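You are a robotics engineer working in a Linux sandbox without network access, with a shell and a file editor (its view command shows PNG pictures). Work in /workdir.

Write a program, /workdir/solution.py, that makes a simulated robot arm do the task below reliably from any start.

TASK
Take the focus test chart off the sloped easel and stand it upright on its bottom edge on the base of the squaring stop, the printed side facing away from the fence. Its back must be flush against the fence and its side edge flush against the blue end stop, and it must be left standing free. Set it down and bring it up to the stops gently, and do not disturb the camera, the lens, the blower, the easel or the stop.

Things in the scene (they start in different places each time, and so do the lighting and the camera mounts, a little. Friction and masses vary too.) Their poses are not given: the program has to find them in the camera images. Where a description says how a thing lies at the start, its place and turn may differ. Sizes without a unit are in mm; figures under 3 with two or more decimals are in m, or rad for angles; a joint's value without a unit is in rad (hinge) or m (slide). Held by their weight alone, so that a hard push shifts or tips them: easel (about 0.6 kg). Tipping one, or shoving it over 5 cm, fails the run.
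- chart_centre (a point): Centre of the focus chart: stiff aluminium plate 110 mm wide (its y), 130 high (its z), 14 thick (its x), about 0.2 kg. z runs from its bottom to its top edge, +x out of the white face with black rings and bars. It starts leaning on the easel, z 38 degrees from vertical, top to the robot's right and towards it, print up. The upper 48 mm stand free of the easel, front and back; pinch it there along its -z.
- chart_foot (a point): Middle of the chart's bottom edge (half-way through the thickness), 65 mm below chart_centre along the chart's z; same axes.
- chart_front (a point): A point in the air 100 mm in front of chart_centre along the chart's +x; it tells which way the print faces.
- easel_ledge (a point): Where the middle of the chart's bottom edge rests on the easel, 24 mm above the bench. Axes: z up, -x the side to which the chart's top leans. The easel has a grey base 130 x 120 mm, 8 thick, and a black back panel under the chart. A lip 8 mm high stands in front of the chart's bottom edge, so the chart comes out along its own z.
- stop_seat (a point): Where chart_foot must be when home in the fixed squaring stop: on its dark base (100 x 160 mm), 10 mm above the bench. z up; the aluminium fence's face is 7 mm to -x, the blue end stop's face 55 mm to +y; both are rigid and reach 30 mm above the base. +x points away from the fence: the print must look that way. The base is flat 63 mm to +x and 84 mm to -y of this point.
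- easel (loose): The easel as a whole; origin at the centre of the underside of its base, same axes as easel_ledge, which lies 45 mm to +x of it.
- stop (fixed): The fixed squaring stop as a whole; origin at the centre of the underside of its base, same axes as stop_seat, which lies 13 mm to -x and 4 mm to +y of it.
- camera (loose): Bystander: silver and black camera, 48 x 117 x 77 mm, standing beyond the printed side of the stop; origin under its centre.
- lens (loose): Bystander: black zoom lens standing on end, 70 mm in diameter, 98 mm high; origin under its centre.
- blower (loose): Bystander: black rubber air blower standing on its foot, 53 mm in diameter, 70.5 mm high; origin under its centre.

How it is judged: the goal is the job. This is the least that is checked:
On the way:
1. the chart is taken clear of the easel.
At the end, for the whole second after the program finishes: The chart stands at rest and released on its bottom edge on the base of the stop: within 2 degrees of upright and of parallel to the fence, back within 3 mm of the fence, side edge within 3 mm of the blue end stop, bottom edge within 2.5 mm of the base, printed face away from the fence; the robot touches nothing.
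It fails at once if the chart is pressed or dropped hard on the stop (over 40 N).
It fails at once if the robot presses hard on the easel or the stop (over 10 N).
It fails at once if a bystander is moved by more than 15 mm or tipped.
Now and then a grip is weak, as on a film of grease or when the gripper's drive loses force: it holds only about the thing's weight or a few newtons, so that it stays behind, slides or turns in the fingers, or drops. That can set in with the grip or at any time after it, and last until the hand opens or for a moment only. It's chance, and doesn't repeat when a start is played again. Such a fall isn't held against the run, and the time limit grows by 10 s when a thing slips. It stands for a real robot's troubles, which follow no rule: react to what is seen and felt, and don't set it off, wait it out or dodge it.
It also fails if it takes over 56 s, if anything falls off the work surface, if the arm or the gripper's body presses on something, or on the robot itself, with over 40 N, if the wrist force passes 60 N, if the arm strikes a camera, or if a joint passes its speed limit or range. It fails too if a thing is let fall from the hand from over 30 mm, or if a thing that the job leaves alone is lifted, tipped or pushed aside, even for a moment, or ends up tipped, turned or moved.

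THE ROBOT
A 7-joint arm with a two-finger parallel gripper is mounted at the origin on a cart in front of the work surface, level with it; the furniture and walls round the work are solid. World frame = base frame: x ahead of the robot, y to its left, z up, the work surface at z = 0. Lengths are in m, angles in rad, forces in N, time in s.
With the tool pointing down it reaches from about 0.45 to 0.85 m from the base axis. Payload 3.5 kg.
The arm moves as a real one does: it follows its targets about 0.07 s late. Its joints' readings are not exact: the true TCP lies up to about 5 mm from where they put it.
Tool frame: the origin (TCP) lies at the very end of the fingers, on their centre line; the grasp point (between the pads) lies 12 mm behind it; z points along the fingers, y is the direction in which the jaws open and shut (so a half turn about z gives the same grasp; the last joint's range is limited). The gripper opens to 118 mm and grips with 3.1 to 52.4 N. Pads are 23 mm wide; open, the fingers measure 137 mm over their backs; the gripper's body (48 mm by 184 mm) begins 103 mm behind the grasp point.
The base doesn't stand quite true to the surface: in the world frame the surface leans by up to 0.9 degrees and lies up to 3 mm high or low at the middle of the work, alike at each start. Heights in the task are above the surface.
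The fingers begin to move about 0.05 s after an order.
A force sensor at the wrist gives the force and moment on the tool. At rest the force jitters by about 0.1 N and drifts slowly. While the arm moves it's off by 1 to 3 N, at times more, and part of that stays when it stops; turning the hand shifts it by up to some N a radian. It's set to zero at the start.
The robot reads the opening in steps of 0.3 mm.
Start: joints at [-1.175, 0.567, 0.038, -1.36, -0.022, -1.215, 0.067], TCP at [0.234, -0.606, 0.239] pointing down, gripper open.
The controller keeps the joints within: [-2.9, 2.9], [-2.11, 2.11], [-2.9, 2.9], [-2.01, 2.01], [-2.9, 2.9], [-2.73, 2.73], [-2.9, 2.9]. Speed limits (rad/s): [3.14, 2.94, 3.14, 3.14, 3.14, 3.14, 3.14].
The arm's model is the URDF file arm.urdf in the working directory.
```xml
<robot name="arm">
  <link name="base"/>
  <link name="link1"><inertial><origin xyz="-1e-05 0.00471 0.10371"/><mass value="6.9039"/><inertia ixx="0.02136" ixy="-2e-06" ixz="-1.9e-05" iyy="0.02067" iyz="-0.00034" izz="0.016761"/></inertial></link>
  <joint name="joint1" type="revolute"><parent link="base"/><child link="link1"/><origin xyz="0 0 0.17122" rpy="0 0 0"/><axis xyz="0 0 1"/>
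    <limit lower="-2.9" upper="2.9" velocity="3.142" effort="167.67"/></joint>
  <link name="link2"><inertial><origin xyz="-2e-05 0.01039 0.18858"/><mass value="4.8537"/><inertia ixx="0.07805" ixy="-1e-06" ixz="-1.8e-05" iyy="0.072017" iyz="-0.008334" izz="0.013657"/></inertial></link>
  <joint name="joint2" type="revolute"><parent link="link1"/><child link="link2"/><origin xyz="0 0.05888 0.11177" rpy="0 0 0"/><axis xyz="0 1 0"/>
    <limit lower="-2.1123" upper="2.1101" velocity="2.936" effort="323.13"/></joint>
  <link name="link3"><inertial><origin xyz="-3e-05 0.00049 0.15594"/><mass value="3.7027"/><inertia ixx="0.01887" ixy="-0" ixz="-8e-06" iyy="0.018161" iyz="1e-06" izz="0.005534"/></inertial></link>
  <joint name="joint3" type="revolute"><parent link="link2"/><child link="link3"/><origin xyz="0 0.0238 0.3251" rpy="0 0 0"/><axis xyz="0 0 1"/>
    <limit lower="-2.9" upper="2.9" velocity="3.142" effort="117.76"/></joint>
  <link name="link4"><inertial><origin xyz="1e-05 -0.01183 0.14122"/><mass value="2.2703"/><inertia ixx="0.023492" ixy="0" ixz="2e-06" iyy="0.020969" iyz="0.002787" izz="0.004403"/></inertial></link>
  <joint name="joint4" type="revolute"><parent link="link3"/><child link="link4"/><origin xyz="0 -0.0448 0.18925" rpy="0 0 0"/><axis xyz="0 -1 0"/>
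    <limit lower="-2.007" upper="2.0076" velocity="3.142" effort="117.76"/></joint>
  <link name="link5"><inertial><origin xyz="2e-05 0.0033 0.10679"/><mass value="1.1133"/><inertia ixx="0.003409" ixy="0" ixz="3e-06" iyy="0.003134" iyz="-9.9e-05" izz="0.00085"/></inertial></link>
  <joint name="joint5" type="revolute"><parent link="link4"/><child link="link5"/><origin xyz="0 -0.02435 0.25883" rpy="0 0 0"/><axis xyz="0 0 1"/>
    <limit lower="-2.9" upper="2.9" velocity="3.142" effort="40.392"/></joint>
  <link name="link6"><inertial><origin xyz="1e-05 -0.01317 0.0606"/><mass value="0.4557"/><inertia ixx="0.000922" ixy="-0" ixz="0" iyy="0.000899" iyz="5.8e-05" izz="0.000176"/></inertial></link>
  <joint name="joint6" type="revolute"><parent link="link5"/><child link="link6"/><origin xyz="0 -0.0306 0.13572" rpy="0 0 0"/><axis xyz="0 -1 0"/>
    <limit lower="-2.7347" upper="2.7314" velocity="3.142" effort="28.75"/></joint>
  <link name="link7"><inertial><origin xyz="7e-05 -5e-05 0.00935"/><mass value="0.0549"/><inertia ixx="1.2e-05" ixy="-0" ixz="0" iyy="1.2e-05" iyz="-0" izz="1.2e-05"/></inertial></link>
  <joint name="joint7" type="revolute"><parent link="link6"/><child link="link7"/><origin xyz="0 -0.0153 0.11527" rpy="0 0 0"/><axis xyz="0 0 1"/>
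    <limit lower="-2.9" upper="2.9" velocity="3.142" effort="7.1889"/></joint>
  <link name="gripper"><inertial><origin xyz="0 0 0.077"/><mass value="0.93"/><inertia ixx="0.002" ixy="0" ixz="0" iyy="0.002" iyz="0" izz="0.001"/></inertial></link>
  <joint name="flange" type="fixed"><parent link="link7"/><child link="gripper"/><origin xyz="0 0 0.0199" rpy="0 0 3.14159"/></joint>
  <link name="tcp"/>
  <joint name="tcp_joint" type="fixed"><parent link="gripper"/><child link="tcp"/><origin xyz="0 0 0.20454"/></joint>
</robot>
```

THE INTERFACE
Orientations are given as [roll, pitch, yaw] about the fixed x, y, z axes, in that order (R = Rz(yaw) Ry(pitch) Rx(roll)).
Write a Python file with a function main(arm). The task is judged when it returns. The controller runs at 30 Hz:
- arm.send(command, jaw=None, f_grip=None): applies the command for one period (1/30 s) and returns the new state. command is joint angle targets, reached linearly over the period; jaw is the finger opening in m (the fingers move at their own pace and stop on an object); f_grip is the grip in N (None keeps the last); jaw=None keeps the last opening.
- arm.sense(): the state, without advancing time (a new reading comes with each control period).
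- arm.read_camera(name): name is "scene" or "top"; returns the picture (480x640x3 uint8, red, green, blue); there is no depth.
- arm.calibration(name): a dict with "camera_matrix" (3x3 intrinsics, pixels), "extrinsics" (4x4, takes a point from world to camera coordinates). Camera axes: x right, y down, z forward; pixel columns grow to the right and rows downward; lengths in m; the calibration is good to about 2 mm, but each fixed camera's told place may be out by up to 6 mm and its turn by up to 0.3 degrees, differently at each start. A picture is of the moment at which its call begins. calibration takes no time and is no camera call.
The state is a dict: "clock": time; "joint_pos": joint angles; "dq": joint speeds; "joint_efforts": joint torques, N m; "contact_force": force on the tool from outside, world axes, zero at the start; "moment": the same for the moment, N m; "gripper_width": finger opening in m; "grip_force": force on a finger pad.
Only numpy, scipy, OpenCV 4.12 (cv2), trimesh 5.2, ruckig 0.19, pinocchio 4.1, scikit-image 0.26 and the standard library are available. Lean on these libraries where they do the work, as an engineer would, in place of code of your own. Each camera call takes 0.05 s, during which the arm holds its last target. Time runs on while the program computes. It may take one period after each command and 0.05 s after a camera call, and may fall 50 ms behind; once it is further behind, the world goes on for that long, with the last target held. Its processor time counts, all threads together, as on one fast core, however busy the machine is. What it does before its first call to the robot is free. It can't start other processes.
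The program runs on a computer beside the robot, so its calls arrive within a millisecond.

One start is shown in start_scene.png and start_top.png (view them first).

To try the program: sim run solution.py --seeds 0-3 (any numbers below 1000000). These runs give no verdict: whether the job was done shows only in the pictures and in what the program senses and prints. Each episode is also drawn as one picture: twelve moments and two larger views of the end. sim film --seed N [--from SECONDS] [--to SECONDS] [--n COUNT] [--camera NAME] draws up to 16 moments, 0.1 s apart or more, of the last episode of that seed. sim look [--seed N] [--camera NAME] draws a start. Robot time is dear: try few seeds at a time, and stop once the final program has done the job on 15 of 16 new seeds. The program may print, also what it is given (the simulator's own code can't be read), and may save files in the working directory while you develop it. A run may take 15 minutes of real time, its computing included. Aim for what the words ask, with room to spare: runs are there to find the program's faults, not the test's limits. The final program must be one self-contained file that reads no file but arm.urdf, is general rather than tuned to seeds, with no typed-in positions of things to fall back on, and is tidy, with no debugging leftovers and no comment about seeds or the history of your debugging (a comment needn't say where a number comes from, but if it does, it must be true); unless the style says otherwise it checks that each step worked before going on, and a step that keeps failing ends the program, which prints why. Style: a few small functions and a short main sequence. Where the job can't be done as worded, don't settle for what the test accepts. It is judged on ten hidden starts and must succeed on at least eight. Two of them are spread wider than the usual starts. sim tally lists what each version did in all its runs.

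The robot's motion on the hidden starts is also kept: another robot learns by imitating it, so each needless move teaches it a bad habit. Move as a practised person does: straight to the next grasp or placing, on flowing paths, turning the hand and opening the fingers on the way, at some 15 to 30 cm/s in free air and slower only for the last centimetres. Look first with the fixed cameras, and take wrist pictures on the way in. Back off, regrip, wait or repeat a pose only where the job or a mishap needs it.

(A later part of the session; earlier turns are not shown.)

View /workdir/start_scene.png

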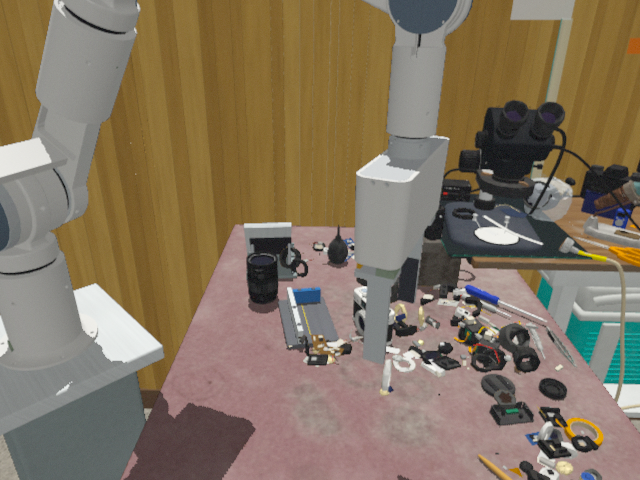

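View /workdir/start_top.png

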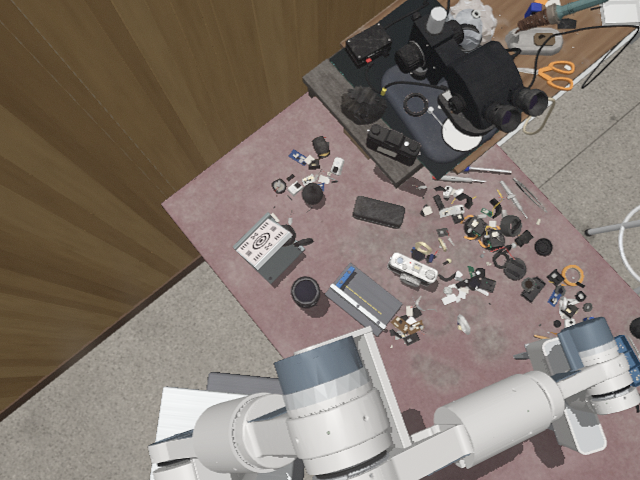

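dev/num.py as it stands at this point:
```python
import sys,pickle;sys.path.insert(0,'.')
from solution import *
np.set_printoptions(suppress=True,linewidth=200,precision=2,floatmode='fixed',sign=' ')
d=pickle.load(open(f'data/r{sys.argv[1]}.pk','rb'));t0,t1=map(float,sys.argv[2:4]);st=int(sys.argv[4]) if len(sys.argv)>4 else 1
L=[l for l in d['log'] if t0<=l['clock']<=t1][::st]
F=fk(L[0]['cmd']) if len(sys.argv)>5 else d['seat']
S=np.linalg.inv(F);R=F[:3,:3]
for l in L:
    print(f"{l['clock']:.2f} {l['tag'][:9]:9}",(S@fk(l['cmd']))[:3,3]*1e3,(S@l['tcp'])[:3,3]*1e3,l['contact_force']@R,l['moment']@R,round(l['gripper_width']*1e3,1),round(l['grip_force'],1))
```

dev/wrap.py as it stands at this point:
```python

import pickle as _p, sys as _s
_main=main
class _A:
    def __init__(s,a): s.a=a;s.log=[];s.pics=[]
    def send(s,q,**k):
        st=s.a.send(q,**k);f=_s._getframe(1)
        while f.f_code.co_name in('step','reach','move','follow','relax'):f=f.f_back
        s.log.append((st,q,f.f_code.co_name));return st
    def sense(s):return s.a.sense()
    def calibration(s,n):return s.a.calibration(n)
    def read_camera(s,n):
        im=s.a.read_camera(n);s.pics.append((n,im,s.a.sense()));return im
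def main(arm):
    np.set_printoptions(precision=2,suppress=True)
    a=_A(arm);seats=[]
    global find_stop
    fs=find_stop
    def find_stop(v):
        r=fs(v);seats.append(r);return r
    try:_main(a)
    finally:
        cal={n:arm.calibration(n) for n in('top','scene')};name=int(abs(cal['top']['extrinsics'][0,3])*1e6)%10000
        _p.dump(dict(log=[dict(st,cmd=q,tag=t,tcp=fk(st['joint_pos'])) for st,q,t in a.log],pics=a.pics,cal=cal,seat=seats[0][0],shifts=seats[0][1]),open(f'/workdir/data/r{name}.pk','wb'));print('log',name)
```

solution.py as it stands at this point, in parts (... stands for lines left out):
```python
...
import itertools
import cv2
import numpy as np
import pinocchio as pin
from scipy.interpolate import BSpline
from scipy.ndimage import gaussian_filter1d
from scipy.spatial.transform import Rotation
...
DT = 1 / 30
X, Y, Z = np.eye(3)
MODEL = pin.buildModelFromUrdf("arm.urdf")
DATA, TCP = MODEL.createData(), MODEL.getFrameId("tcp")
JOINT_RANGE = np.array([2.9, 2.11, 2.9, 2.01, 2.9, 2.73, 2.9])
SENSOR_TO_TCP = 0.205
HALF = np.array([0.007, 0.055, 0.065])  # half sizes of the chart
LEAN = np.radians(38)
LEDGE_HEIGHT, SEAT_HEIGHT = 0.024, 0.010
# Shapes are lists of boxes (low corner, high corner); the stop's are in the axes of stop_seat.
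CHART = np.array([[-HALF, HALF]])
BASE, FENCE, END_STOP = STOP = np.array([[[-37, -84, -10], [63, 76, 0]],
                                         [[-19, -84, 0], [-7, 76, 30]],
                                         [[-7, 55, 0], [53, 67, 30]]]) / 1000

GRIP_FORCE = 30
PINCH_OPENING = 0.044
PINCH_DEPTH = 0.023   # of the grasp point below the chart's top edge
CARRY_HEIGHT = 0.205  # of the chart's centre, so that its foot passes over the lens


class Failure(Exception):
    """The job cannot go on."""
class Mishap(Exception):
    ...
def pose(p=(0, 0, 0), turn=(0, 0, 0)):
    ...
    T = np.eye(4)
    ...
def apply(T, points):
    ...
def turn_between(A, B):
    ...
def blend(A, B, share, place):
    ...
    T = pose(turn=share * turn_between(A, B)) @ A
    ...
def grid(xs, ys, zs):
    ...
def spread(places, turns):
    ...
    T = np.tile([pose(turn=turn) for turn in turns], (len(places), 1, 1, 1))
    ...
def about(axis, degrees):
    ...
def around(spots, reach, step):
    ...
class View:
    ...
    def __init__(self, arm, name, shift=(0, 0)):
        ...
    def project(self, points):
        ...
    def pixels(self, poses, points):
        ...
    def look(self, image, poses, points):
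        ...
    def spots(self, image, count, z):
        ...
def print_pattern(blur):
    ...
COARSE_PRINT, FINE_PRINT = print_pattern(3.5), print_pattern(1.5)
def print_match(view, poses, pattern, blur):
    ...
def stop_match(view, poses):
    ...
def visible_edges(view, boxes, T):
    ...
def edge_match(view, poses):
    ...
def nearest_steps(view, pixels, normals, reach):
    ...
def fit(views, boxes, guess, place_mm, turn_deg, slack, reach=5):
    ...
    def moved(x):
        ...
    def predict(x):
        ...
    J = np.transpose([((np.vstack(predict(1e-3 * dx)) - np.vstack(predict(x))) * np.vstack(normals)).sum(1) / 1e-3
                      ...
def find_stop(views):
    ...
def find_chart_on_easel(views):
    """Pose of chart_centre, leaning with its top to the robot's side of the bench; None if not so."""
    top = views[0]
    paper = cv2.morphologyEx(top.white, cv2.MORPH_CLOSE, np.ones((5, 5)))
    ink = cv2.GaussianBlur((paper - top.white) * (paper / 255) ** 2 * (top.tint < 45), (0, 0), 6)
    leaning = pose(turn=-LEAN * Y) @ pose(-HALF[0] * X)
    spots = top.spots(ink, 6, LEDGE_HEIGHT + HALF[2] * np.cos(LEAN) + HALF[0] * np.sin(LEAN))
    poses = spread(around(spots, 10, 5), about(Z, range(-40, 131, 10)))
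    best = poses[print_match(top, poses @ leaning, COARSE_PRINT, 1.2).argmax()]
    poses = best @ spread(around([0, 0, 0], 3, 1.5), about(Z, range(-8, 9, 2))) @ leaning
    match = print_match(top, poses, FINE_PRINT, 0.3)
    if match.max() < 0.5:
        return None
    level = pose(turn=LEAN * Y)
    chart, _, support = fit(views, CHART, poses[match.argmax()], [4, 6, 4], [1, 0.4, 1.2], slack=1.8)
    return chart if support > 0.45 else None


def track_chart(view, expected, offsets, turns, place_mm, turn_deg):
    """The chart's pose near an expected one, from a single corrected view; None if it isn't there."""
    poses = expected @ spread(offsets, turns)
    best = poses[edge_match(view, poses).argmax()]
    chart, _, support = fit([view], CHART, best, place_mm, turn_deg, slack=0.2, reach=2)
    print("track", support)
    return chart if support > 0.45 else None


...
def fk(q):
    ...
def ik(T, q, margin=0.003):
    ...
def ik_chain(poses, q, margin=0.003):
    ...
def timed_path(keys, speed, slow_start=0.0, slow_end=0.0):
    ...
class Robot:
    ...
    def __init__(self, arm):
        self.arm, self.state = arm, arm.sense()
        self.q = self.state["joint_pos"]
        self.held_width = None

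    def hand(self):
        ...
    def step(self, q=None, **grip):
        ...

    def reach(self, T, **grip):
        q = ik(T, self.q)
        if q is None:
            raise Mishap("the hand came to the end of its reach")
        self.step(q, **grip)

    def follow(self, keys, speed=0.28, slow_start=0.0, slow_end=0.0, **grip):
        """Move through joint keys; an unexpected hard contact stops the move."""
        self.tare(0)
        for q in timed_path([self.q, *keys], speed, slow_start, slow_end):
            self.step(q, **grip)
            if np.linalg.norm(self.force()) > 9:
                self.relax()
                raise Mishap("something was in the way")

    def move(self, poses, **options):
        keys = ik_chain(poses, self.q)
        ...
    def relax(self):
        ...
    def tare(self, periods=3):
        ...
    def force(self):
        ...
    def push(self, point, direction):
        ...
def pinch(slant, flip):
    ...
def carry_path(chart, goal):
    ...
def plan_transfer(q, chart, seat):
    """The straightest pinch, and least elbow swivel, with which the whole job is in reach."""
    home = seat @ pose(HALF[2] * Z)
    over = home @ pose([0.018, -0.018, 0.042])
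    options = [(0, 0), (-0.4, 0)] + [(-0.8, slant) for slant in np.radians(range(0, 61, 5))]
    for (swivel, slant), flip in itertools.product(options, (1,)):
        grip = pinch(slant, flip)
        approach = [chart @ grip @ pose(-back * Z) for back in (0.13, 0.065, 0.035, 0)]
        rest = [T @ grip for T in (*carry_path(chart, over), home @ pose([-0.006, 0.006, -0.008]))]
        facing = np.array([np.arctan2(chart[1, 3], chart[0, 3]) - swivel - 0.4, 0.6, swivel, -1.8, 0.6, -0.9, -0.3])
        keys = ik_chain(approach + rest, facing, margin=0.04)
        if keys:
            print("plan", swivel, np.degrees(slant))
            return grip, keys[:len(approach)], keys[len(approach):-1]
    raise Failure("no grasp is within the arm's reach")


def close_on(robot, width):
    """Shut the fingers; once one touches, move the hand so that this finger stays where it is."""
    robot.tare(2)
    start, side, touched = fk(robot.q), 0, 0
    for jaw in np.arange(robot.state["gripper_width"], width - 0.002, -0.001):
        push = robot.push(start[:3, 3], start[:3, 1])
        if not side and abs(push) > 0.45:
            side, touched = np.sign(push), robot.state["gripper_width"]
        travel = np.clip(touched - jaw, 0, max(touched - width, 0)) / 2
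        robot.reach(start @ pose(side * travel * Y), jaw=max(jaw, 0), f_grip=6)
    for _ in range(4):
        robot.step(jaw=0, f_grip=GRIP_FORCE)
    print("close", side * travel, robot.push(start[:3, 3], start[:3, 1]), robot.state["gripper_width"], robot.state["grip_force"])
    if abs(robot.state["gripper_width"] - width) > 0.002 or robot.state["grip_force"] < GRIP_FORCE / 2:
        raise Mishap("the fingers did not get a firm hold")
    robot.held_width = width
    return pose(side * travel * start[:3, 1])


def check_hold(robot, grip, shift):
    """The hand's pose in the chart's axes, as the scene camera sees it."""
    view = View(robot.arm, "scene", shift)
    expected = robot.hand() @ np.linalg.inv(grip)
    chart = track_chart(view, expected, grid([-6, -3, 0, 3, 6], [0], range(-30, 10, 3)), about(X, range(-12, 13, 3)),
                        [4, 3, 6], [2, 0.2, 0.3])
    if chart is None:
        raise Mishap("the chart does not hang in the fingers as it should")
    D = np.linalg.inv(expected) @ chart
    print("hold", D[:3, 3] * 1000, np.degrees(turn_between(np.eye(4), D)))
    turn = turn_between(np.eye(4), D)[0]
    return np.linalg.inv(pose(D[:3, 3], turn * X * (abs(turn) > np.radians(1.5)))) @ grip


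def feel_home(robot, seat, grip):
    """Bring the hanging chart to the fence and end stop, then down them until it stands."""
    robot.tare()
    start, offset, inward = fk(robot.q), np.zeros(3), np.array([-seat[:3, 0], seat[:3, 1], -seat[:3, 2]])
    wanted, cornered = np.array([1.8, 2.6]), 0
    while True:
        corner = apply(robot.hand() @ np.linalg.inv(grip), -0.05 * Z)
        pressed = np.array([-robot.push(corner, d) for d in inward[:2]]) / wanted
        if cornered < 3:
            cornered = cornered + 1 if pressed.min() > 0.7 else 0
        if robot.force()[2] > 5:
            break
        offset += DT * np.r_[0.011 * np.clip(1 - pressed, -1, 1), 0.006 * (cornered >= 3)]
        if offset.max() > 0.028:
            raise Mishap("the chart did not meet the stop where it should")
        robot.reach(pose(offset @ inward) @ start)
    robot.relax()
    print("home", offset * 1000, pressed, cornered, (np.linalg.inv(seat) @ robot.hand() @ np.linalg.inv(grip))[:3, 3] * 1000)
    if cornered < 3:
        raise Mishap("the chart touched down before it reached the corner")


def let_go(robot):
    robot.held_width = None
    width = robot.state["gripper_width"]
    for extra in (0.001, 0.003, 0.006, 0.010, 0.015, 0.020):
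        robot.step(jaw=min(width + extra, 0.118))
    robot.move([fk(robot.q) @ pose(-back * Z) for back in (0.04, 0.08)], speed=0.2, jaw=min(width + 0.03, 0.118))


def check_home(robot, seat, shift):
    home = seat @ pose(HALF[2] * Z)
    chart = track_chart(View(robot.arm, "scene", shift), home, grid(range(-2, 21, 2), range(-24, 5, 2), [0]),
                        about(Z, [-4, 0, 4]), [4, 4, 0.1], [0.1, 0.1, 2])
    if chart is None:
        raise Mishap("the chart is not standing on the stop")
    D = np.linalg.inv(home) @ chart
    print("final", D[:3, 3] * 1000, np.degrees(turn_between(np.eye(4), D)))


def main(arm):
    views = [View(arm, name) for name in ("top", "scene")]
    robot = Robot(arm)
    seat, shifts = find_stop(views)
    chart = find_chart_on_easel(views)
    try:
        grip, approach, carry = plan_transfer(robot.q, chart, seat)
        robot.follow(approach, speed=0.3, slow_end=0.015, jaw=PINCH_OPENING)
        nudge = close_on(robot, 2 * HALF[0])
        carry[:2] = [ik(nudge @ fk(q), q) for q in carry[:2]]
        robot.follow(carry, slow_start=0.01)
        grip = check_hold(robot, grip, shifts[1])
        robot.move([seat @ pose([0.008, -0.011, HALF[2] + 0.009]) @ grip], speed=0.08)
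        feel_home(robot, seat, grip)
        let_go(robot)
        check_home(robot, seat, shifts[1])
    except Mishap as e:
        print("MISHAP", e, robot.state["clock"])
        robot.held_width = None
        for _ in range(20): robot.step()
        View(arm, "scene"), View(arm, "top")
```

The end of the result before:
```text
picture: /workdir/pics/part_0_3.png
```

```bash
cd /workdir; python3 - <<'E'
s=open('solution.py').read()
a=s.index('def close_on');b=s.index('def check_hold')
s=s[:a]+'''def close_on(robot, width):
    """Shut the fingers lightly; once one touches, move the hand so that this finger stays put."""
    robot.tare(2)
    start, side, touched = fk(robot.q), 0, 0
    for jaw in np.arange(robot.state["gripper_width"], width - 0.003, -0.0013):
        push = robot.push(start[:3, 3], start[:3, 1])
        if not side and abs(push) > 0.4:
            side, touched = np.sign(push), robot.state["gripper_width"]
        travel = np.clip(touched - jaw, 0, max(touched - width - 0.001, 0)) / 2
        robot.reach(start @ pose(side * travel * Y), jaw=jaw, f_grip=LIGHT_GRIP)
    for _ in range(3):
        robot.step(jaw=0, f_grip=2 * LIGHT_GRIP)
    print("close", side * travel, robot.force() @ start[:3, :3], robot.state["gripper_width"], robot.state["grip_force"])
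    if abs(robot.state["gripper_width"] - width) > 0.003:
        raise Mishap("the fingers did not close on the chart")
    robot.held_width = width
    return pose(side * travel * start[:3, 1])


'''+s[b:]
s=s.replace("GRIP_FORCE = 30\nPINCH_OPENING = 0.044","LIGHT_GRIP, FIRM_GRIP = 4, 30\nPINCH_OPENING = 0.048")
s=s.replace('''slow_end=0.0, **grip):
        """Move through joint keys; an unexpected hard contact stops the move."""
        self.tare(0)
        for q in timed_path([self.q, *keys], speed, slow_start, slow_end):
            self.step(q, **grip)
            if np.linalg.norm(self.force()) > 9:''','''slow_end=0.0, jaw=None):
        """Move through joint keys, firming up any grip on the way; a hard contact stops the move."""
        for q in timed_path([self.q, *keys], speed, slow_start, slow_end):
            if self.held_width:
                self.squeeze = min(self.squeeze + 2, FIRM_GRIP)
            self.step(q, jaw=jaw, f_grip=self.squeeze)
            if np.linalg.norm(self.state["contact_force"]) > 15:''')
s=s.replace("        self.held_width = None\n\n    def hand","        self.held_width, self.squeeze = None, FIRM_GRIP\n\n    def hand")
s=s.replace("robot.held_width = width\n","robot.held_width, robot.squeeze = width, 2 * LIGHT_GRIP\n")
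s=s.replace("approach = [chart @ grip @ pose(-back * Z)","approach = [chart @ pose(0.004 * X) @ grip @ pose(-back * Z)")
s=s.replace("carry[:2] = [ik(nudge @ fk(q), q) for q in carry[:2]]","carry[:2] = [ik(nudge @ pose(0.004 * chart[:3, 0]) @ fk(q), q) for q in carry[:2]]")
open('solution.py','w').write(s)
E
cat solution.py dev/wrap.py > dev/run.py; sim run dev/run.py --seeds 0-3
```

```text
seed 0: ran (13.42 s, 0.08 s of it while the program computed)
  peaks (forces smoothed over 0.04 s; joint_speed as a share of its limit): {'wrist_N': 15.63, 'joint_speed': 0.4}
  printed:
    plan 0 0.0
    close 0.005684 [ 0.07 -0.2   1.56] 0.014079999999999999 7.998853772878647
    track 0.5625
    hold [4.01 1.57 4.41] [-0.12 -0.08 -0.1 ]
    home [ 3.43 14.11  7.8 ] [-0.33  1.94] 3 [ 0.37  2.52 65.17]
    track 0.5347222222222222
    final [-1.38  1.1  -0.01] [-0.   -0.01 -1.28]
    log 8118
seed 1: ran (13.89 s, 0.12 s of it while the program computed)
  peaks (forces smoothed over 0.04 s; joint_speed as a share of its limit): {'wrist_N': 17.2, 'joint_speed': 0.4}
  printed:
    plan -0.4 0.0
    close 0.005044 [0.25 0.86 1.41] 0.014079999999999999 7.9525235295295715
    track 0.8402777777777778
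    hold [2.37 1.65 4.58] [0.94 0.   0.1 ]
    home [ 8.78 13.18 11.4 ] [0.5 0.8] 3 [ 1.59  2.9  63.21]
    track 0.625
    final [-0.82 -0.48 -0.  ] [-0.    0.   -0.28]
    log 7986
seed 2: ran (13.42 s, 0.29 s of it while the program computed)
  peaks (forces smoothed over 0.04 s; joint_speed as a share of its limit): {'wrist_N': 7.86, 'joint_speed': 0.4}
  printed:
    plan -0.8 29.999999999999996
    close 0.006964 [-1.   -0.56 -0.12] 0.014079999999999999 7.981578113758635
    track 0.7638888888888888
    hold [-0.17  1.52  3.98] [ 0.34 -0.13 -0.1 ]
    home [ 7.65 19.7  11.6 ] [0.03 0.46] 3 [ 2.3   5.97 62.8 ]
    track 0.7430555555555556
    final [ 0.59 -0.72 -0.01] [ 0.   -0.   -0.52]
    log 8833
seed 3: ran (12.73 s, 0.07 s of it while the program computed)
  peaks (forces smoothed over 0.04 s; joint_speed as a share of its limit): {'wrist_N': 9.14, 'joint_speed': 0.4}
  printed:
    plan -0.8 10.0
    close 0.0004360000000000002 [-0.6   0.47 -4.16] 0.014079999999999999 7.987114191055298
    track 0.4861111111111111
    hold [0.07 2.29 3.24] [-1.62 -0.06 -0.23]
    home [ 8.82 10.62  8.4 ] [ 2.9  -0.47] 3 [-0.94  0.01 65.94]
    track 0.4930555555555556
    final [-1.99 -3.66 -0.  ] [-0.    0.   -1.21]
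    log 5802
seed 0 drawn, picture: /workdir/pics/film_23_0.png
seed 1 drawn, picture: /workdir/pics/film_23_1.png
seed 2 drawn, picture: /workdir/pics/film_23_2.png
seed 3 drawn, picture: /workdir/pics/film_23_3.png
4 run
```

```bash
cd /workdir; python3 dev/num.py 8118 8.3 12 2; echo; python3 dev/num.py 5802 8.3 11.2 2
cat > dev/ov.py <<'E'
import sys,pickle;sys.path.insert(0,'.')
from solution import *
class A:
    def __init__(s,d,i):s.d=d;s.i=i
    def read_camera(s,n):return s.d['pics'][s.i][1]
    def calibration(s,n):return s.d['cal'][n]
def view(d,i,corr=True):
    n=d['pics'][i][0];return View(A(d,i),n,d['shifts'][n=='scene' and 1 or 0] if corr else (0,0))
def draw(v,items,c,w=60,k=4):
    c0=v.project(c[None])[0].round().astype(int)-w
    im=cv2.resize(cv2.getRectSubPix(v.rgb.astype(np.uint8),(2*w,2*w),tuple(map(float,c0+w-.5))),None,fx=k,fy=k,interpolation=cv2.INTER_CUBIC)[...,::-1].copy()
    for T,b,col in items:
        for p in v.project(apply(T,visible_edges(v,b,T)[0])): cv2.circle(im,tuple(((p-c0+.5)*k).astype(int).tolist()),1,col,-1)
    return im
load=lambda n:pickle.load(open(f'data/r{n}.pk','rb'))
if __name__=='__main__':
    ims=[]
    for n in sys.argv[1:]:
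        d=load(n);i=max(i for i,p in enumerate(d['pics']) if p[0]=='scene');home=d['seat']@pose(HALF[2]*Z)
        ims.append(np.vstack([draw(view(d,j),[(d['seat'],STOP,(0,255,0))]+[(home,CHART,(0,0,255))]*(j==i),home[:3,3]+.03*Z*(j==2)) for j in (2,i)]))
    cv2.imwrite('pics/z.png',np.hstack(ims))
E
python3 dev/ov.py 8118 7986 8833 5802
```

View /workdir/pics/z.png

```text
8.30 feel_home [  2.23 -10.76  99.59] [  2.67 -11.66  98.26] [ 1.39 -0.19 -2.22] [-0.01 -0.04 -0.01] 13.8 30.0
8.37 feel_home [  1.50 -10.04  99.59] [  1.55 -10.68  97.47] [ 1.01 -0.80 -2.42] [-0.02 -0.04  0.00] 13.8 30.0
8.43 feel_home [ 0.78 -9.31 99.59] [ 0.67 -9.81 97.09] [ 0.68 -0.65 -2.46] [-0.03 -0.03  0.00] 13.8 30.0
8.50 feel_home [ 0.05 -8.58 99.59] [ 0.09 -9.10 97.48] [ 1.23  0.01 -2.39] [-0.01 -0.04  0.00] 13.8 30.0
8.57 feel_home [-0.67 -7.85 99.59] [-0.40 -8.43 98.14] [ 1.26 -0.11 -2.46] [-0.02 -0.05 -0.01] 13.8 30.0
8.63 feel_home [-1.38 -7.12 99.59] [-0.93 -7.81 98.73] [ 1.21 -0.71 -2.83] [-0.03 -0.03 -0.00] 13.8 30.0
8.70 feel_home [-2.12 -6.40 99.59] [-1.55 -7.11 99.10] [ 1.06 -0.43 -2.25] [-0.01 -0.04 -0.01] 13.8 30.0
8.77 feel_home [-2.84 -5.67 99.59] [-2.20 -6.43 99.32] [ 1.46 -0.14 -2.58] [-0.01 -0.04  0.02] 13.8 30.0
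8.83 feel_home [-3.56 -4.94 99.59] [-2.93 -5.71 99.41] [ 0.91 -0.20 -2.53] [-0.02 -0.02  0.00] 13.8 30.0
8.90 feel_home [-4.29 -4.21 99.59] [-3.65 -5.02 99.49] [ 0.95 -0.42 -2.57] [-0.01 -0.03 -0.00] 13.8 30.0
8.97 feel_home [-4.92 -3.49 99.59] [-4.12 -4.38 99.55] [ 1.69 -0.99 -2.08] [-0.11 -0.31 -0.05] 13.8 30.0
9.03 feel_home [-5.18 -2.86 99.59] [-4.32 -3.85 99.70] [ 2.47 -1.11 -1.99] [-0.15 -0.51 -0.09] 13.8 30.0
9.10 feel_home [-5.18 -2.28 99.59] [-4.42 -3.30 99.84] [ 2.57 -0.96 -2.39] [-0.18 -0.62 -0.12] 13.8 30.0
9.17 feel_home [-5.04 -1.72 99.59] [-4.46 -2.71 99.88] [ 3.05 -0.96 -2.25] [-0.17 -0.68 -0.11] 13.8 30.0
9.23 feel_home [-4.83 -1.16 99.59] [-4.41 -2.10 99.79] [ 2.81 -0.94 -2.26] [-0.17 -0.67 -0.11] 13.8 30.0
9.30 feel_home [-4.65 -0.58 99.59] [-4.35 -1.47 99.71] [ 2.92 -0.96 -2.12] [-0.16 -0.63 -0.10] 13.8 30.0
9.37 feel_home [-4.53  0.01 99.59] [-4.31 -0.83 99.61] [ 3.14 -0.64 -2.32] [-0.16 -0.61 -0.10] 13.8 30.0
9.43 feel_home [-4.42  0.59 99.59] [-4.30 -0.20 99.59] [ 2.84 -0.81 -2.22] [-0.16 -0.60 -0.10] 13.8 30.0
9.50 feel_home [-4.31  1.17 99.59] [-4.27  0.43 99.58] [ 2.73 -0.86 -2.58] [-0.17 -0.61 -0.09] 13.8 30.0
9.57 feel_home [-4.21  1.75 99.59] [-4.25  1.03 99.60] [ 2.93 -0.89 -2.25] [-0.16 -0.60 -0.10] 13.8 30.0
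9.63 feel_home [-4.13  2.21 99.59] [-4.32  1.36 99.67] [ 3.15 -1.70 -2.64] [-0.44 -0.63 -0.12] 13.8 30.0
9.70 feel_home [-3.91  2.49 99.59] [-4.41  1.50 99.75] [ 3.23 -2.63 -2.62] [-0.65 -0.75 -0.14] 13.8 30.0
9.77 feel_home [-3.66  2.48 99.59] [-4.32  1.58 99.79] [ 2.19 -3.99 -1.59] [-1.02 -0.51 -0.11] 13.8 30.0
9.83 feel_home [-3.79  2.21 99.19] [-4.24  1.57 99.80] [ 2.11 -4.15 -1.74] [-1.00 -0.40 -0.08] 13.8 30.0
9.90 feel_home [-3.99  1.95 98.79] [-4.23  1.57 99.81] [ 2.02 -3.86 -1.96] [-0.99 -0.39 -0.08] 13.8 30.0
9.97 feel_home [-4.36  1.78 98.39] [-4.10  1.52 99.77] [ 0.86 -3.15 -2.63] [-0.74 -0.06 -0.02] 13.8 30.0
10.03 feel_home [-4.98  1.72 97.99] [-4.20  1.56 99.48] [ 1.55 -3.42 -1.60] [-0.92 -0.22 -0.05] 13.8 30.0
10.10 feel_home [-5.37  1.50 97.59] [-4.38  1.64 99.06] [ 2.16 -4.01 -0.79] [-1.03 -0.41 -0.08] 13.8 30.0
10.17 feel_home [-5.53  1.21 97.19] [-4.39  1.64 98.82] [ 2.20 -3.72 -0.78] [-1.03 -0.48 -0.09] 13.8 30.0
10.23 feel_home [-5.62  0.93 96.79] [-4.36  1.61 98.73] [ 2.39 -3.77 -0.82] [-0.99 -0.48 -0.09] 13.8 30.0
10.30 feel_home [-5.71  0.69 96.39] [-4.36  1.59 98.64] [ 2.85 -3.29 -0.90] [-0.83 -0.50 -0.10] 13.8 30.0
10.37 feel_home [-5.65  0.77 95.99] [-4.52  1.38 98.31] [ 3.32 -1.83 -1.15] [-0.34 -0.76 -0.13] 13.8 30.0
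10.43 feel_home [-5.31  1.17 95.59] [-4.64  1.31 97.57] [ 3.89 -1.41 -1.25] [-0.29 -0.85 -0.15] 13.8 30.0
10.50 feel_home [-4.83  1.62 95.19] [-4.62  1.30 96.71] [ 3.95 -1.32 -0.91] [-0.32 -0.91 -0.17] 13.8 30.0
10.57 feel_home [-4.26  2.03 94.79] [-4.62  1.31 95.89] [ 4.11 -1.84 -0.99] [-0.37 -0.99 -0.19] 13.8 30.0
10.63 feel_home [-3.57  2.40 94.39] [-4.66  1.30 95.13] [ 4.67 -2.18 -0.68] [-0.43 -1.03 -0.18] 13.8 30.0
10.70 feel_home [-2.85  2.69 93.99] [-4.69  1.36 94.40] [ 4.93 -2.20 -0.38] [-0.52 -1.09 -0.19] 13.8 30.0
10.77 feel_home [-2.11  2.88 93.59] [-4.78  1.34 93.67] [ 4.43 -2.62 -0.24] [-0.60 -1.20 -0.18] 13.8 30.1
10.83 feel_home [-1.38  3.01 93.19] [-4.80  1.36 92.94] [ 5.24 -2.76 -0.28] [-0.64 -1.41 -0.11] 13.8 30.1
10.90 feel_home [-0.65  3.08 92.79] [-4.78  1.48 92.21] [ 5.63 -3.90  0.35] [-1.05 -1.43 -0.09] 13.8 30.1
10.97 feel_home [  0.09   2.60  92.39] [-4.57  1.59 91.59] [ 4.57 -5.49  0.16] [-1.52 -1.17 -0.08] 13.8 30.1
11.03 feel_home [  0.65   1.89  91.99] [-4.11  1.35 91.07] [ 2.16 -5.64  1.50] [-1.45 -0.41 -0.05] 13.8 30.0
11.10 feel_home [-3.86  1.15 90.88] [-3.56  0.95 90.77] [-0.85 -7.28 12.91] [-1.32  0.61  0.09] 13.8 30.0
11.17 let_go    [-3.86  1.15 90.88] [-3.64  1.20 90.60] [-0.23 -0.36  0.37] [-0.02  0.01 -0.02] 14.1 0.0
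11.23 let_go    [-3.86  1.15 90.88] [-3.65  1.37 90.51] [ 1.27  1.09 -0.94] [ 0.07 -0.07 -0.01] 16.6 0.0
11.30 let_go    [-3.86  1.15 90.88] [-3.66  1.28 90.55] [ 1.01 -0.47  0.17] [-0.02 -0.05  0.00] 22.3 0.0
11.37 let_go    [-3.84  1.14 91.32] [-3.66  1.28 90.55] [ 0.40 -0.68 -0.11] [-0.04 -0.00 -0.00] 31.0 0.0
11.43 let_go    [-3.74  1.10 93.66] [-3.70  1.28 90.52] [ 0.68 -0.10 -0.32] [-0.01 -0.02 -0.01] 40.4 0.0
11.50 let_go    [-3.55  1.01 98.95] [-4.76  1.80 90.80] [ 1.27 -0.52 -1.76] [-0.03 -0.07  0.00] 43.0 0.0
11.57 let_go    [ -3.29   0.91 107.33] [-7.87  3.31 93.76] [ 0.15  0.11 -1.65] [ 0.00 -0.00 -0.00] 43.5 0.0
11.63 let_go    [ -3.05   0.81 118.61] [ -7.86   3.42 102.15] [ 0.82 -0.89  0.32] [-0.02 -0.03 -0.00] 43.8 0.0
11.70 let_go    [ -2.93   0.76 131.58] [ -6.59   2.97 114.09] [ 0.94 -1.02 -0.15] [-0.03 -0.06 -0.01] 43.8 0.0
11.77 let_go    [ -2.97   0.79 144.47] [ -5.91   2.83 127.50] [ 1.01 -0.97 -0.10] [-0.01 -0.06  0.01] 43.8 0.0
11.83 let_go    [ -3.13   0.87 155.48] [ -5.50   2.79 140.85] [ 0.56 -0.98  0.01] [-0.01 -0.05 -0.00] 43.8 0.0
11.90 let_go    [ -3.33   0.96 163.53] [ -5.21   2.79 152.49] [ 1.77 -0.55  0.39] [-0.02 -0.05 -0.01] 43.8 0.0
11.97 let_go    [ -3.48   1.04 168.47] [ -5.05   2.82 161.16] [ 1.06 -0.35  0.03] [-0.02 -0.03  0.01] 43.8 0.0

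8.32 feel_home [  1.75  -5.85 100.93] [  2.26  -7.42 100.56] [ 0.25 -0.72 -2.78] [-0.26 -0.00 -0.00] 13.8 29.9
8.38 feel_home [  1.02  -5.12 100.93] [  1.79  -6.27 100.72] [ 0.16 -0.70 -2.50] [-0.26  0.00 -0.01] 13.8 29.9
8.45 feel_home [  0.29  -4.39 100.93] [  1.27  -5.25 100.81] [ 0.15 -0.48 -3.00] [-0.27  0.01  0.01] 13.8 29.9
8.52 feel_home [ -0.45  -3.66 100.93] [  0.68  -4.28 100.84] [ 0.47 -0.23 -2.98] [-0.27 -0.01  0.01] 13.8 29.9
8.58 feel_home [ -1.18  -2.93 100.93] [  0.02  -3.40 100.86] [ 0.36 -0.15 -3.10] [-0.26  0.00  0.00] 13.8 29.9
8.65 feel_home [ -1.91  -2.19 100.93] [ -0.59  -2.59 100.90] [ 0.30 -0.05 -2.83] [-0.27 -0.01 -0.00] 13.8 29.9
8.72 feel_home [ -2.46  -1.48 100.93] [ -1.04  -2.04 100.92] [ 1.48 -0.60 -3.20] [-0.37 -0.49 -0.10] 13.8 29.9
8.78 feel_home [ -2.42  -0.88 100.93] [ -1.17  -1.51 101.07] [ 2.14 -0.67 -2.99] [-0.44 -0.67 -0.13] 13.8 29.9
8.85 feel_home [ -2.17  -0.36 100.93] [ -1.22  -1.05 101.18] [ 2.44 -1.74 -2.62] [-0.67 -0.69 -0.18] 13.8 29.9
8.92 feel_home [ -1.85  -0.05 100.93] [ -1.21  -0.86 101.18] [ 2.58 -2.28 -2.06] [-0.81 -0.73 -0.23] 13.8 29.9
8.98 feel_home [ -1.50   0.08 100.93] [ -1.18  -0.71 101.21] [ 3.09 -2.87 -1.94] [-0.98 -0.74 -0.25] 13.8 29.9
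9.05 feel_home [ -1.12   0.07 100.53] [ -1.19  -0.62 101.19] [ 2.49 -2.86 -2.08] [-1.06 -0.74 -0.23] 13.8 29.9
9.12 feel_home [ -0.77  -0.00 100.13] [ -1.17  -0.62 101.20] [ 2.78 -3.13 -2.06] [-1.06 -0.73 -0.22] 13.8 29.9
9.18 feel_home [-0.42 -0.08 99.73] [ -1.18  -0.63 101.20] [ 2.63 -3.18 -2.11] [-1.06 -0.73 -0.22] 13.8 29.9
9.25 feel_home [-0.07 -0.15 99.33] [ -1.18  -0.62 101.19] [ 2.43 -3.09 -1.95] [-1.04 -0.73 -0.23] 13.8 29.9
9.32 feel_home [ 0.28 -0.21 98.93] [ -1.21  -0.61 101.06] [ 2.84 -3.25 -1.59] [-1.00 -0.82 -0.24] 13.8 29.9
9.38 feel_home [ 0.88 -0.18 98.53] [ -1.40  -0.56 100.28] [ 4.35 -2.69 -1.56] [-0.84 -1.30 -0.33] 13.8 30.0
9.45 feel_home [ 1.61 -0.01 98.13] [-1.13 -0.56 99.27] [ 3.61 -3.02 -1.30] [-0.91 -1.04 -0.26] 13.8 30.0
9.52 feel_home [  2.09   0.07  97.73] [-0.61 -0.81 98.34] [ 1.41 -2.64 -1.99] [-0.87 -0.34 -0.12] 13.8 29.9
9.58 feel_home [  1.66   0.20  97.33] [-0.34 -0.85 97.44] [ 0.32 -2.63 -2.29] [-0.91 -0.01  0.01] 13.8 29.9
9.65 feel_home [  0.92   0.19  96.93] [-0.21 -0.73 96.95] [-0.05 -3.57 -2.48] [-1.18  0.07  0.01] 13.8 29.9
9.72 feel_home [ 0.19 -0.06 96.53] [-0.10 -0.69 96.91] [-0.55 -3.96 -2.29] [-1.36  0.24  0.07] 13.8 29.9
9.78 feel_home [-0.54 -0.46 96.13] [ 0.13 -0.52 96.93] [-0.57 -4.56 -2.05] [-1.53  0.21  0.08] 13.8 29.9
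9.85 feel_home [-1.28 -1.05 95.73] [ 0.35 -0.44 96.93] [-0.64 -4.88 -1.93] [-1.58  0.23  0.05] 13.8 30.0
9.92 feel_home [-2.01 -1.72 95.33] [ 0.48 -0.35 96.91] [-0.82 -5.16 -1.73] [-1.66  0.24  0.04] 13.8 30.0
9.98 feel_home [-2.74 -2.34 94.93] [ 0.65 -0.39 96.66] [ 0.16 -4.98 -1.73] [-1.51  0.06 -0.00] 13.8 30.0
10.05 feel_home [-3.39 -2.87 94.53] [ 0.13 -0.47 96.08] [ 0.85 -3.60 -2.52] [-1.35 -0.21 -0.08] 13.8 30.0
10.12 feel_home [-3.67 -3.16 94.13] [-0.67 -0.70 95.57] [ 2.73 -2.62 -1.90] [-0.91 -0.80 -0.29] 13.8 30.0
10.18 feel_home [-3.09 -2.98 93.73] [-1.02 -1.03 95.14] [ 3.94 -1.61 -1.68] [-0.56 -1.11 -0.38] 13.8 30.0
10.25 feel_home [-2.35 -2.51 93.33] [-1.12 -1.19 94.51] [ 4.56 -1.60 -1.91] [-0.43 -1.25 -0.42] 13.8 30.1
10.32 feel_home [-1.62 -1.95 92.93] [-1.16 -1.20 93.72] [ 4.79 -1.56 -1.82] [-0.41 -1.36 -0.46] 13.8 30.1
10.38 feel_home [-0.89 -1.35 92.53] [-1.15 -1.14 93.03] [ 4.77  0.47  2.32] [ 0.08 -1.42 -0.49] 13.8 30.1
10.45 let_go    [-1.15 -1.14 93.03] [-0.99 -0.99 92.83] [ 4.01  1.63  7.46] [ 0.39 -1.16 -0.43] 13.8 30.0
10.52 let_go    [-1.15 -1.14 93.03] [-1.12 -0.99 92.74] [-0.19 -0.62 -0.27] [-0.17  0.00 -0.00] 15.1 0.0
10.58 let_go    [-1.15 -1.14 93.03] [-1.11 -0.99 92.75] [ 0.19 -0.14  0.08] [-0.16 -0.01  0.01] 19.2 0.0
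10.65 let_go    [-1.15 -1.16 93.13] [-1.16 -0.98 92.71] [-0.36 -0.26 -0.59] [-0.15 -0.01  0.01] 26.6 0.0
10.72 let_go    [-1.09 -1.38 94.28] [-1.15 -0.97 92.70] [ 0.06 -0.50 -0.69] [-0.15  0.00 -0.00] 36.9 0.0
10.78 let_go    [-0.93 -2.10 97.98] [-1.12 -0.97 92.73] [-0.08 -0.28 -0.48] [-0.16 -0.00  0.01] 42.0 0.0
10.85 let_go    [ -0.69  -3.41 104.68] [-2.91 -1.06 93.66] [ 0.59  0.36 -1.60] [-0.17 -0.02 -0.00] 43.5 0.0
10.92 let_go    [ -0.43  -5.36 114.39] [-4.65 -1.75 99.21] [-0.46 -0.75 -1.52] [-0.15  0.04  0.01] 43.8 0.0
10.98 let_go    [ -0.27  -7.84 126.49] [ -3.50  -4.02 109.85] [ 0.68 -0.67 -1.37] [-0.17 -0.01 -0.00] 43.8 0.0
11.05 let_go    [ -0.30 -10.52 139.36] [ -2.04  -7.01 123.60] [-0.14 -0.10 -0.16] [-0.15 -0.01 -0.01] 43.8 0.0
11.12 let_go    [ -0.51 -13.04 151.26] [ -1.08 -10.12 138.18] [ 0.54  0.23 -0.78] [-0.15  0.00 -0.00] 43.8 0.0
11.18 let_go    [ -0.79 -15.05 160.62] [ -0.65 -13.01 151.41] [ 0.44  0.91 -0.02] [-0.15  0.00  0.00] 43.8 0.0
```

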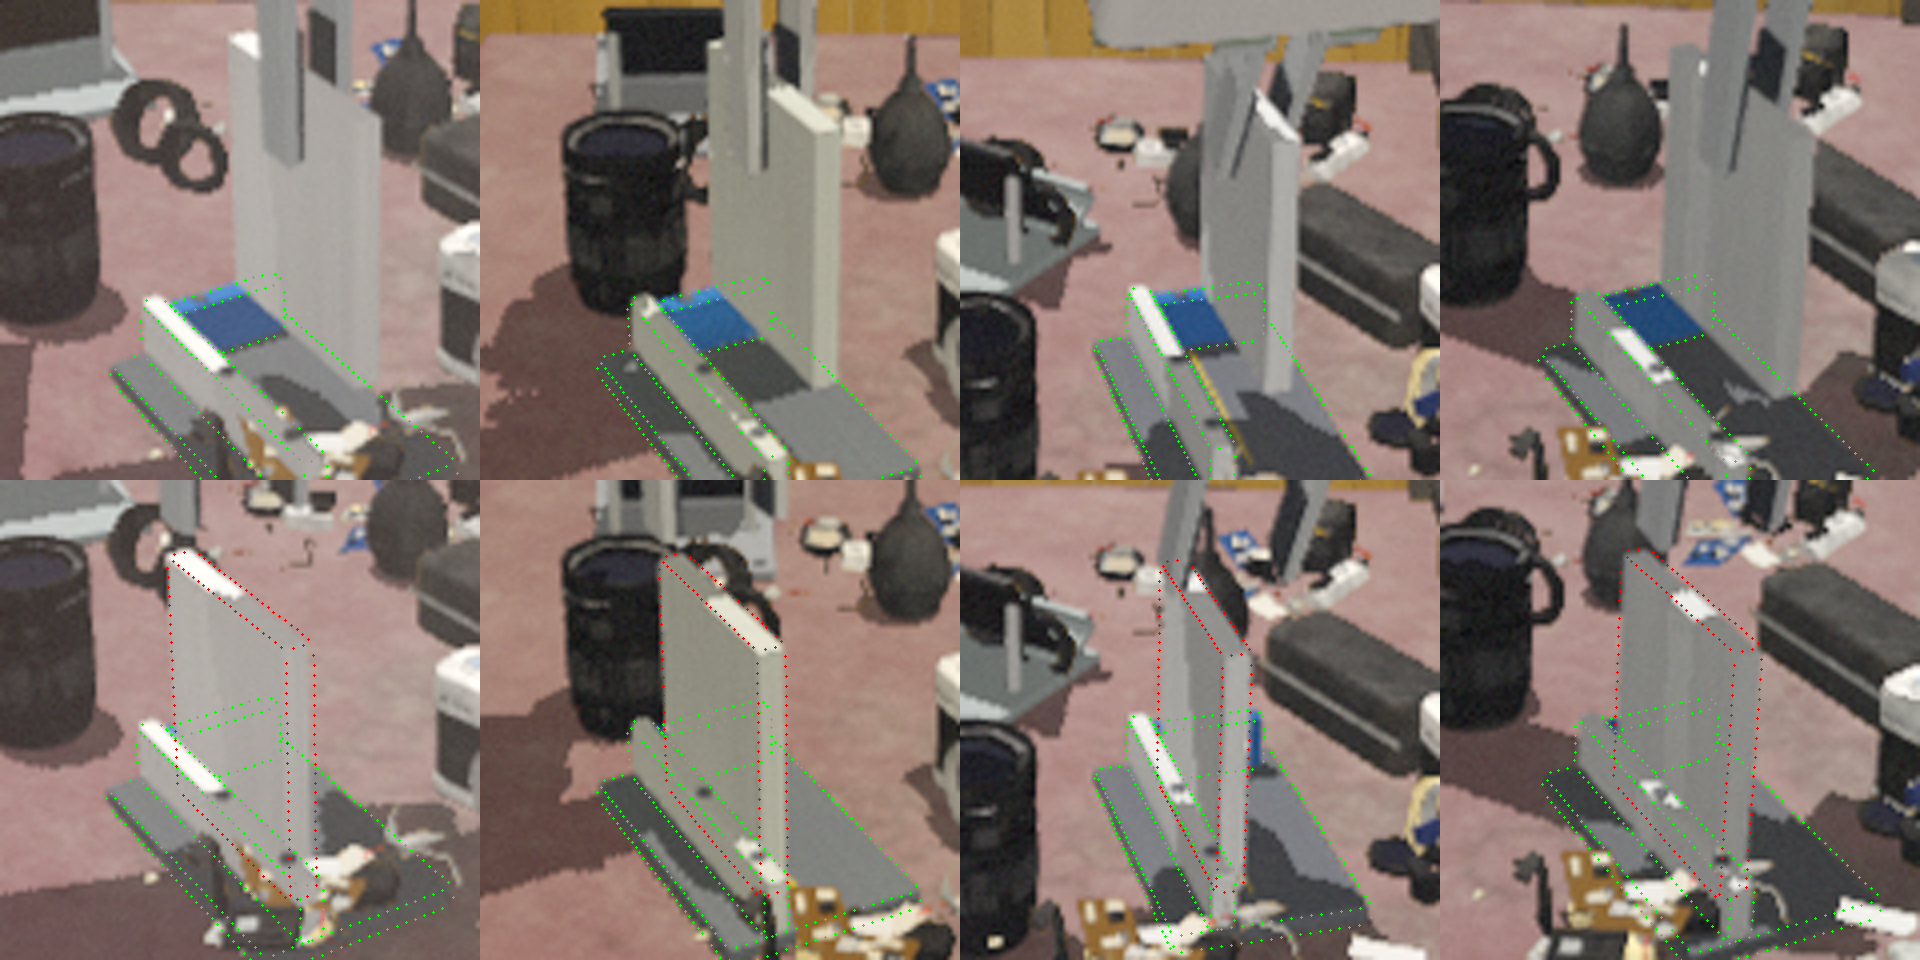

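```bash
cd /workdir; python3 - <<'E'
s=open('solution.py').read()
a=s.index('def check_hold')
s=s[:a]+'''def check_hold(robot, grip, shift):
    """The hand's pose in the chart's axes as the scene camera sees it; None if it can't tell."""
    view = View(robot.arm, "scene", shift)
    expected = robot.hand() @ np.linalg.inv(grip)
    chart = track_chart(view, expected, grid([-6, -3, 0, 3, 6], [0], range(-30, 10, 3)), about(X, range(-12, 13, 3)),
                        [4, 3, 6], [2, 0.2, 0.3])
    if chart is None:
        return None
    slip, turn = apply(np.linalg.inv(expected), chart[:3, 3]), turn_between(expected, chart) @ expected[:3, 0]
    print("hold", slip * 1000, np.degrees(turn))
    return np.linalg.inv(pose(slip, turn * X * (abs(turn) > np.radians(2.5)))) @ grip


def feel_home(robot, seat, grip):
    """Bring the hanging chart to the fence and end stop, then down them; True if all three were felt."""
    robot.tare()
    start, inward = fk(robot.q), seat[:3, :3].T * [[-1], [1], [-1]]
    offset, cornered = np.zeros(3), 0
    while robot.force()[2] < 4.5 and offset[2] < 0.020:
        foot = apply(robot.hand() @ np.linalg.inv(grip), -0.05 * Z)
        pressed = np.array([-robot.push(foot, direction) for direction in inward[:2]]) / [1.2, 1.8]
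        cornered += pressed.min() > 0.9
        sideways = (np.clip(1.2 - pressed, 0, 1) - np.clip(pressed - 3, 0, 1)) * (offset[:2] < 0.024)
        sinking = cornered > 1 or offset.max() >= 0.024
        offset += DT * np.r_[sideways * (0.004 if sinking else 0.013), 0.005 * sinking]
        robot.reach(pose(offset @ inward) @ start)
    robot.relax()
    print("home", offset * 1000, pressed, cornered, (np.linalg.inv(seat) @ robot.hand() @ np.linalg.inv(grip))[:3, 3] * 1000)
    return cornered > 1 and offset.max() < 0.024 and offset[2] < 0.020


def let_go(robot):
    robot.held_width = None
    width = robot.state["gripper_width"]
    for extra in (0.001, 0.003, 0.006, 0.010, 0.015, 0.020):
        robot.step(jaw=min(width + extra, 0.118))
    robot.move([fk(robot.q) @ pose(-back * Z) for back in (0.04, 0.08)], speed=0.2, jaw=min(width + 0.03, 0.118))


def check_home(robot, seat, shift):
    home = seat @ pose(HALF[2] * Z)
    chart = track_chart(View(robot.arm, "scene", shift), home, grid(range(-2, 21, 2), range(-24, 5, 2), [0]),
                        about(Z, [-4, 0, 4]), [4, 4, 0.1], [0.1, 0.1, 2])
    if chart is None:
        raise Mishap("the chart is not standing on the stop")
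    D = np.linalg.inv(home) @ chart
    print("final", D[:3, 3] * 1000, np.degrees(turn_between(np.eye(4), D)))


def main(arm):
    views = [View(arm, name) for name in ("top", "scene")]
    robot = Robot(arm)
    seat, shifts = find_stop(views)
    chart = find_chart_on_easel(views)
    try:
        grip, approach, carry = plan_transfer(robot.q, chart, seat)
        robot.follow(approach, speed=0.3, slow_end=0.015, jaw=PINCH_OPENING)
        nudge = close_on(robot, 2 * HALF[0])
        carry[:2] = [ik(nudge @ pose(0.004 * chart[:3, 0]) @ fk(q), q) for q in carry[:2]]
        robot.follow(carry, slow_start=0.01)
        seen = check_hold(robot, grip, shifts[1])
        grip = grip if seen is None else seen
        robot.move([seat @ pose([0.008, -0.011, HALF[2] + 0.008]) @ grip], speed=0.012 if seen is None else 0.08)
        print(feel_home(robot, seat, grip))
        let_go(robot)
        check_home(robot, seat, shifts[1])
    except Mishap as e:
        print("MISHAP", e, robot.state["clock"])
        robot.held_width = None
        for _ in range(20): robot.step()
        View(arm, "scene"), View(arm, "top")
'''
s=s.replace("return chart if support > 0.45 else None\n\n\n# ---","return chart if support > 0.33 else None\n\n\n# ---")
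open('solution.py','w').write(s)
w=open('dev/wrap.py').read()
w=w.replace("    try:_main(a)\n","""    try:
        q0=arm.sense()['joint_pos']
        _main(a)
        print('done at',arm.sense()['clock'],'grip dips',[round(st['clock'],1) for st,q,t in a.log if abs(st['gripper_width']-.014)<.001 and 1<st['grip_force']<7][:5])
        q=a.log[-1][1];T=fk(q);T[2,3]=max(T[2,3],.25);k=ik(T,q)
        for q in timed_path([q,q if k is None else k,q0+[-.1,0,0,0,0,0,0],q0],0.4):a.send(q,jaw=.118)
        for _ in range(4):a.send(q)
        a.read_camera('top');a.read_camera('scene')
""")
open('dev/wrap.py','w').write(w)
E
cat solution.py dev/wrap.py > dev/run.py; sim run dev/run.py --seeds 4-13 | grep -v drawn
```

```text
seed 4: ran (16.11 s, 0.17 s of it while the program computed)
  peaks (forces smoothed over 0.04 s; joint_speed as a share of its limit): {'wrist_N': 8.25, 'joint_speed': 0.4}
  printed:
    plan -0.4 0.0
    close 0.0010760000000000001 [-0.59 -0.15 -5.27] 0.014079999999999999 8.068386912345886
    track 0.7847222222222222
    hold [ 0.39  1.75 -2.08] -0.38109315207206373
    home [ 4.62 19.71 12.5 ] [0.54 3.37] 72 [ 4.44  9.2  61.44]
    True
    track 0.625
    final [-1.46 -2.32  0.  ] [ 0.    0.01 -0.23]
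    done at 12.8417 grip dips []
    log 3069
seed 5: ran (14.89 s, 0.12 s of it while the program computed)
  peaks (forces smoothed over 0.04 s; joint_speed as a share of its limit): {'wrist_N': 8.47, 'joint_speed': 0.41}
  printed:
    plan -0.8 5.0
    close 0.002996 [ 0.47  0.07 -0.79] 0.014079999999999999 7.857244312763214
    track 0.7013888888888888
    hold [1.68 1.12 4.35] -0.36195680338393527
    home [ 4.93 11.89  7.67] [3.87 2.77] 47 [-0.82  0.01 66.95]
    True
    track 0.7569444444444444
    final [-1.25 -3.15 -0.01] [ 0.   -0.   -0.55]
    done at 11.8917 grip dips [4.5]
    log 6504
seed 6: ran (14.31 s, 0.17 s of it while the program computed)
  peaks (forces smoothed over 0.04 s; joint_speed as a share of its limit): {'wrist_N': 8.16, 'joint_speed': 0.44}
  printed:
    plan -0.8 0.0
    close 0.003636 [-0.14 -0.49  1.09] 0.014079999999999999 8.011569678783417
    track 0.6875
    hold [1.82 1.44 6.08] 0.8539141233978803
    home [10.25 12.08  8.17] [2.46 3.23] 50 [-1.19  0.37 66.95]
    True
    track 0.8055555555555556
    final [-0.08  1.19 -0.  ] [ 0.   -0.05 -0.16]
    done at 11.3083 grip dips [10.4]
    log 1642
seed 7: ran (15.81 s, 0.21 s of it while the program computed)
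  peaks (forces smoothed over 0.04 s; joint_speed as a share of its limit): {'wrist_N': 10.81, 'joint_speed': 0.4}
  printed:
    plan -0.4 0.0
    close 0.004404 [-0.39  0.41  0.86] 0.014079999999999999 7.90717251598835
    track 0.8958333333333334
    hold [2.73 2.73 4.38] 0.5075355411224162
    home [ 9.31 12.58 10.33] [2.56 3.56] 63 [-0.45  1.77 64.64]
    True
    track 0.6736111111111112
    final [-1.22 -2.17 -0.  ] [-0.   -0.01 -0.45]
    done at 12.4417 grip dips [4.7]
    log 9289
seed 8: ran (15.33 s, 0.17 s of it while the program computed)
  peaks (forces smoothed over 0.04 s; joint_speed as a share of its limit): {'wrist_N': 8.56, 'joint_speed': 0.56}
  printed:
    plan 0 0.0
    close 0.001716 [ 1.07 -0.56 -4.5 ] 0.014079999999999999 7.9973481595516205
    track 0.7847222222222222
    hold [4.83 3.84 3.16] 0.8792824858232325
    home [ 9.67 14.74  9.  ] [2.37 2.86] 55 [-1.02  2.76 65.05]
    True
    track 0.7847222222222222
    final [-2.69 -3.26 -0.  ] [ 0.    0.02 -1.01]
    done at 12.4 grip dips []
    log 2175
seed 9: ran (14.0 s, 0.13 s of it while the program computed)
  peaks (forces smoothed over 0.04 s; joint_speed as a share of its limit): {'wrist_N': 7.31, 'joint_speed': 0.44}
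  printed:
    plan -0.4 0.0
    close 0.006324 [-0.27 -0.14  1.69] 0.014079999999999999 7.9869429767131805
    track 0.8877551020408163
    hold [0.53 0.68 8.49] 0.5047467873569256
    home [10.71  7.36  5.  ] [0.51 3.09] 8 [-2.11 -4.25 68.73]
    True
    track 0.8469387755102041
    final [-0.76 -1.66  0.  ] [0.   0.02 0.03]
    done at 10.8 grip dips []
    log 5469
seed 10: ran (14.64 s, 0.11 s of it while the program computed)
  peaks (forces smoothed over 0.04 s; joint_speed as a share of its limit): {'wrist_N': 8.76, 'joint_speed': 0.4}
  printed:
    plan -0.4 0.0
    close 0.006324 [0.48 0.67 0.96] 0.014079999999999999 7.975882440805435
    track 0.8125
    hold [1.48 2.29 3.74] 0.6010026719775261
    home [ 9.87 12.08  8.33] [2.63 2.96] 51 [-1.11 -0.24 66.5 ]
    True
    track 0.7152777777777778
    final [-1.3  -2.02 -0.01] [-0.  0. -1.]
    done at 11.575 grip dips []
    log 9150
seed 11: ran (16.63 s, 0.1 s of it while the program computed)
  peaks (forces smoothed over 0.04 s; joint_speed as a share of its limit): {'wrist_N': 7.79, 'joint_speed': 0.4}
  printed:
    plan -0.8 5.0
    close -0.0004360000000000002 [-0.87 -0.74 -3.91] 0.014079999999999999 8.001717031002045
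    track 0.7083333333333334
    hold [-1.99  1.68 -7.79] -0.44337069180184463
    home [ 6.99 21.51 13.5 ] [2.04 3.12] 81 [ 1.4   9.85 60.06]
    True
    track 0.7430555555555556
    final [-2.14 -1.35 -0.  ] [-0.    0.01 -0.57]
    done at 13.6667 grip dips [4.3, 12.7]
    log 8821
seed 12: ran (16.77 s, 0.07 s of it while the program computed)
  peaks (forces smoothed over 0.04 s; joint_speed as a share of its limit): {'wrist_N': 8.13, 'joint_speed': 0.44}
  printed:
    plan -0.8 0.0
    close 0.006324 [-0.24  0.22  2.22] 0.014079999999999999 7.986346185207367
    track 0.8611111111111112
    hold [5.01 3.52 1.22] 0.11909265517566148
    home [ 6.09 17.02 13.17] [1.28 3.02] 62 [ 3.78  6.58 61.52]
    True
    track 0.7013888888888888
    final [-1.59 -2.01 -0.  ] [-0.    0.   -0.65]
    done at 13.7083 grip dips []
    log 5614
seed 13: ran (16.27 s, 0.17 s of it while the program computed)
  peaks (forces smoothed over 0.04 s; joint_speed as a share of its limit): {'wrist_N': 8.1, 'joint_speed': 0.4}
  printed:
    plan -0.8 14.999999999999998
    close 0.007604 [0.32 0.8  2.35] 0.014079999999999999 7.982589304447174
    track 0.7013888888888888
    hold [1.59 2.5  9.69] 0.03819939496211763
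    home [ 7.95 15.61 11.83] [1.14 3.06] 72 [ 0.33  3.67 64.3 ]
    True
    track 0.6527777777777778
    final [-0.9  -0.49 -0.  ] [-0.01 -0.   -0.47]
    done at 13.175 grip dips []
    log 3980
10 run
```

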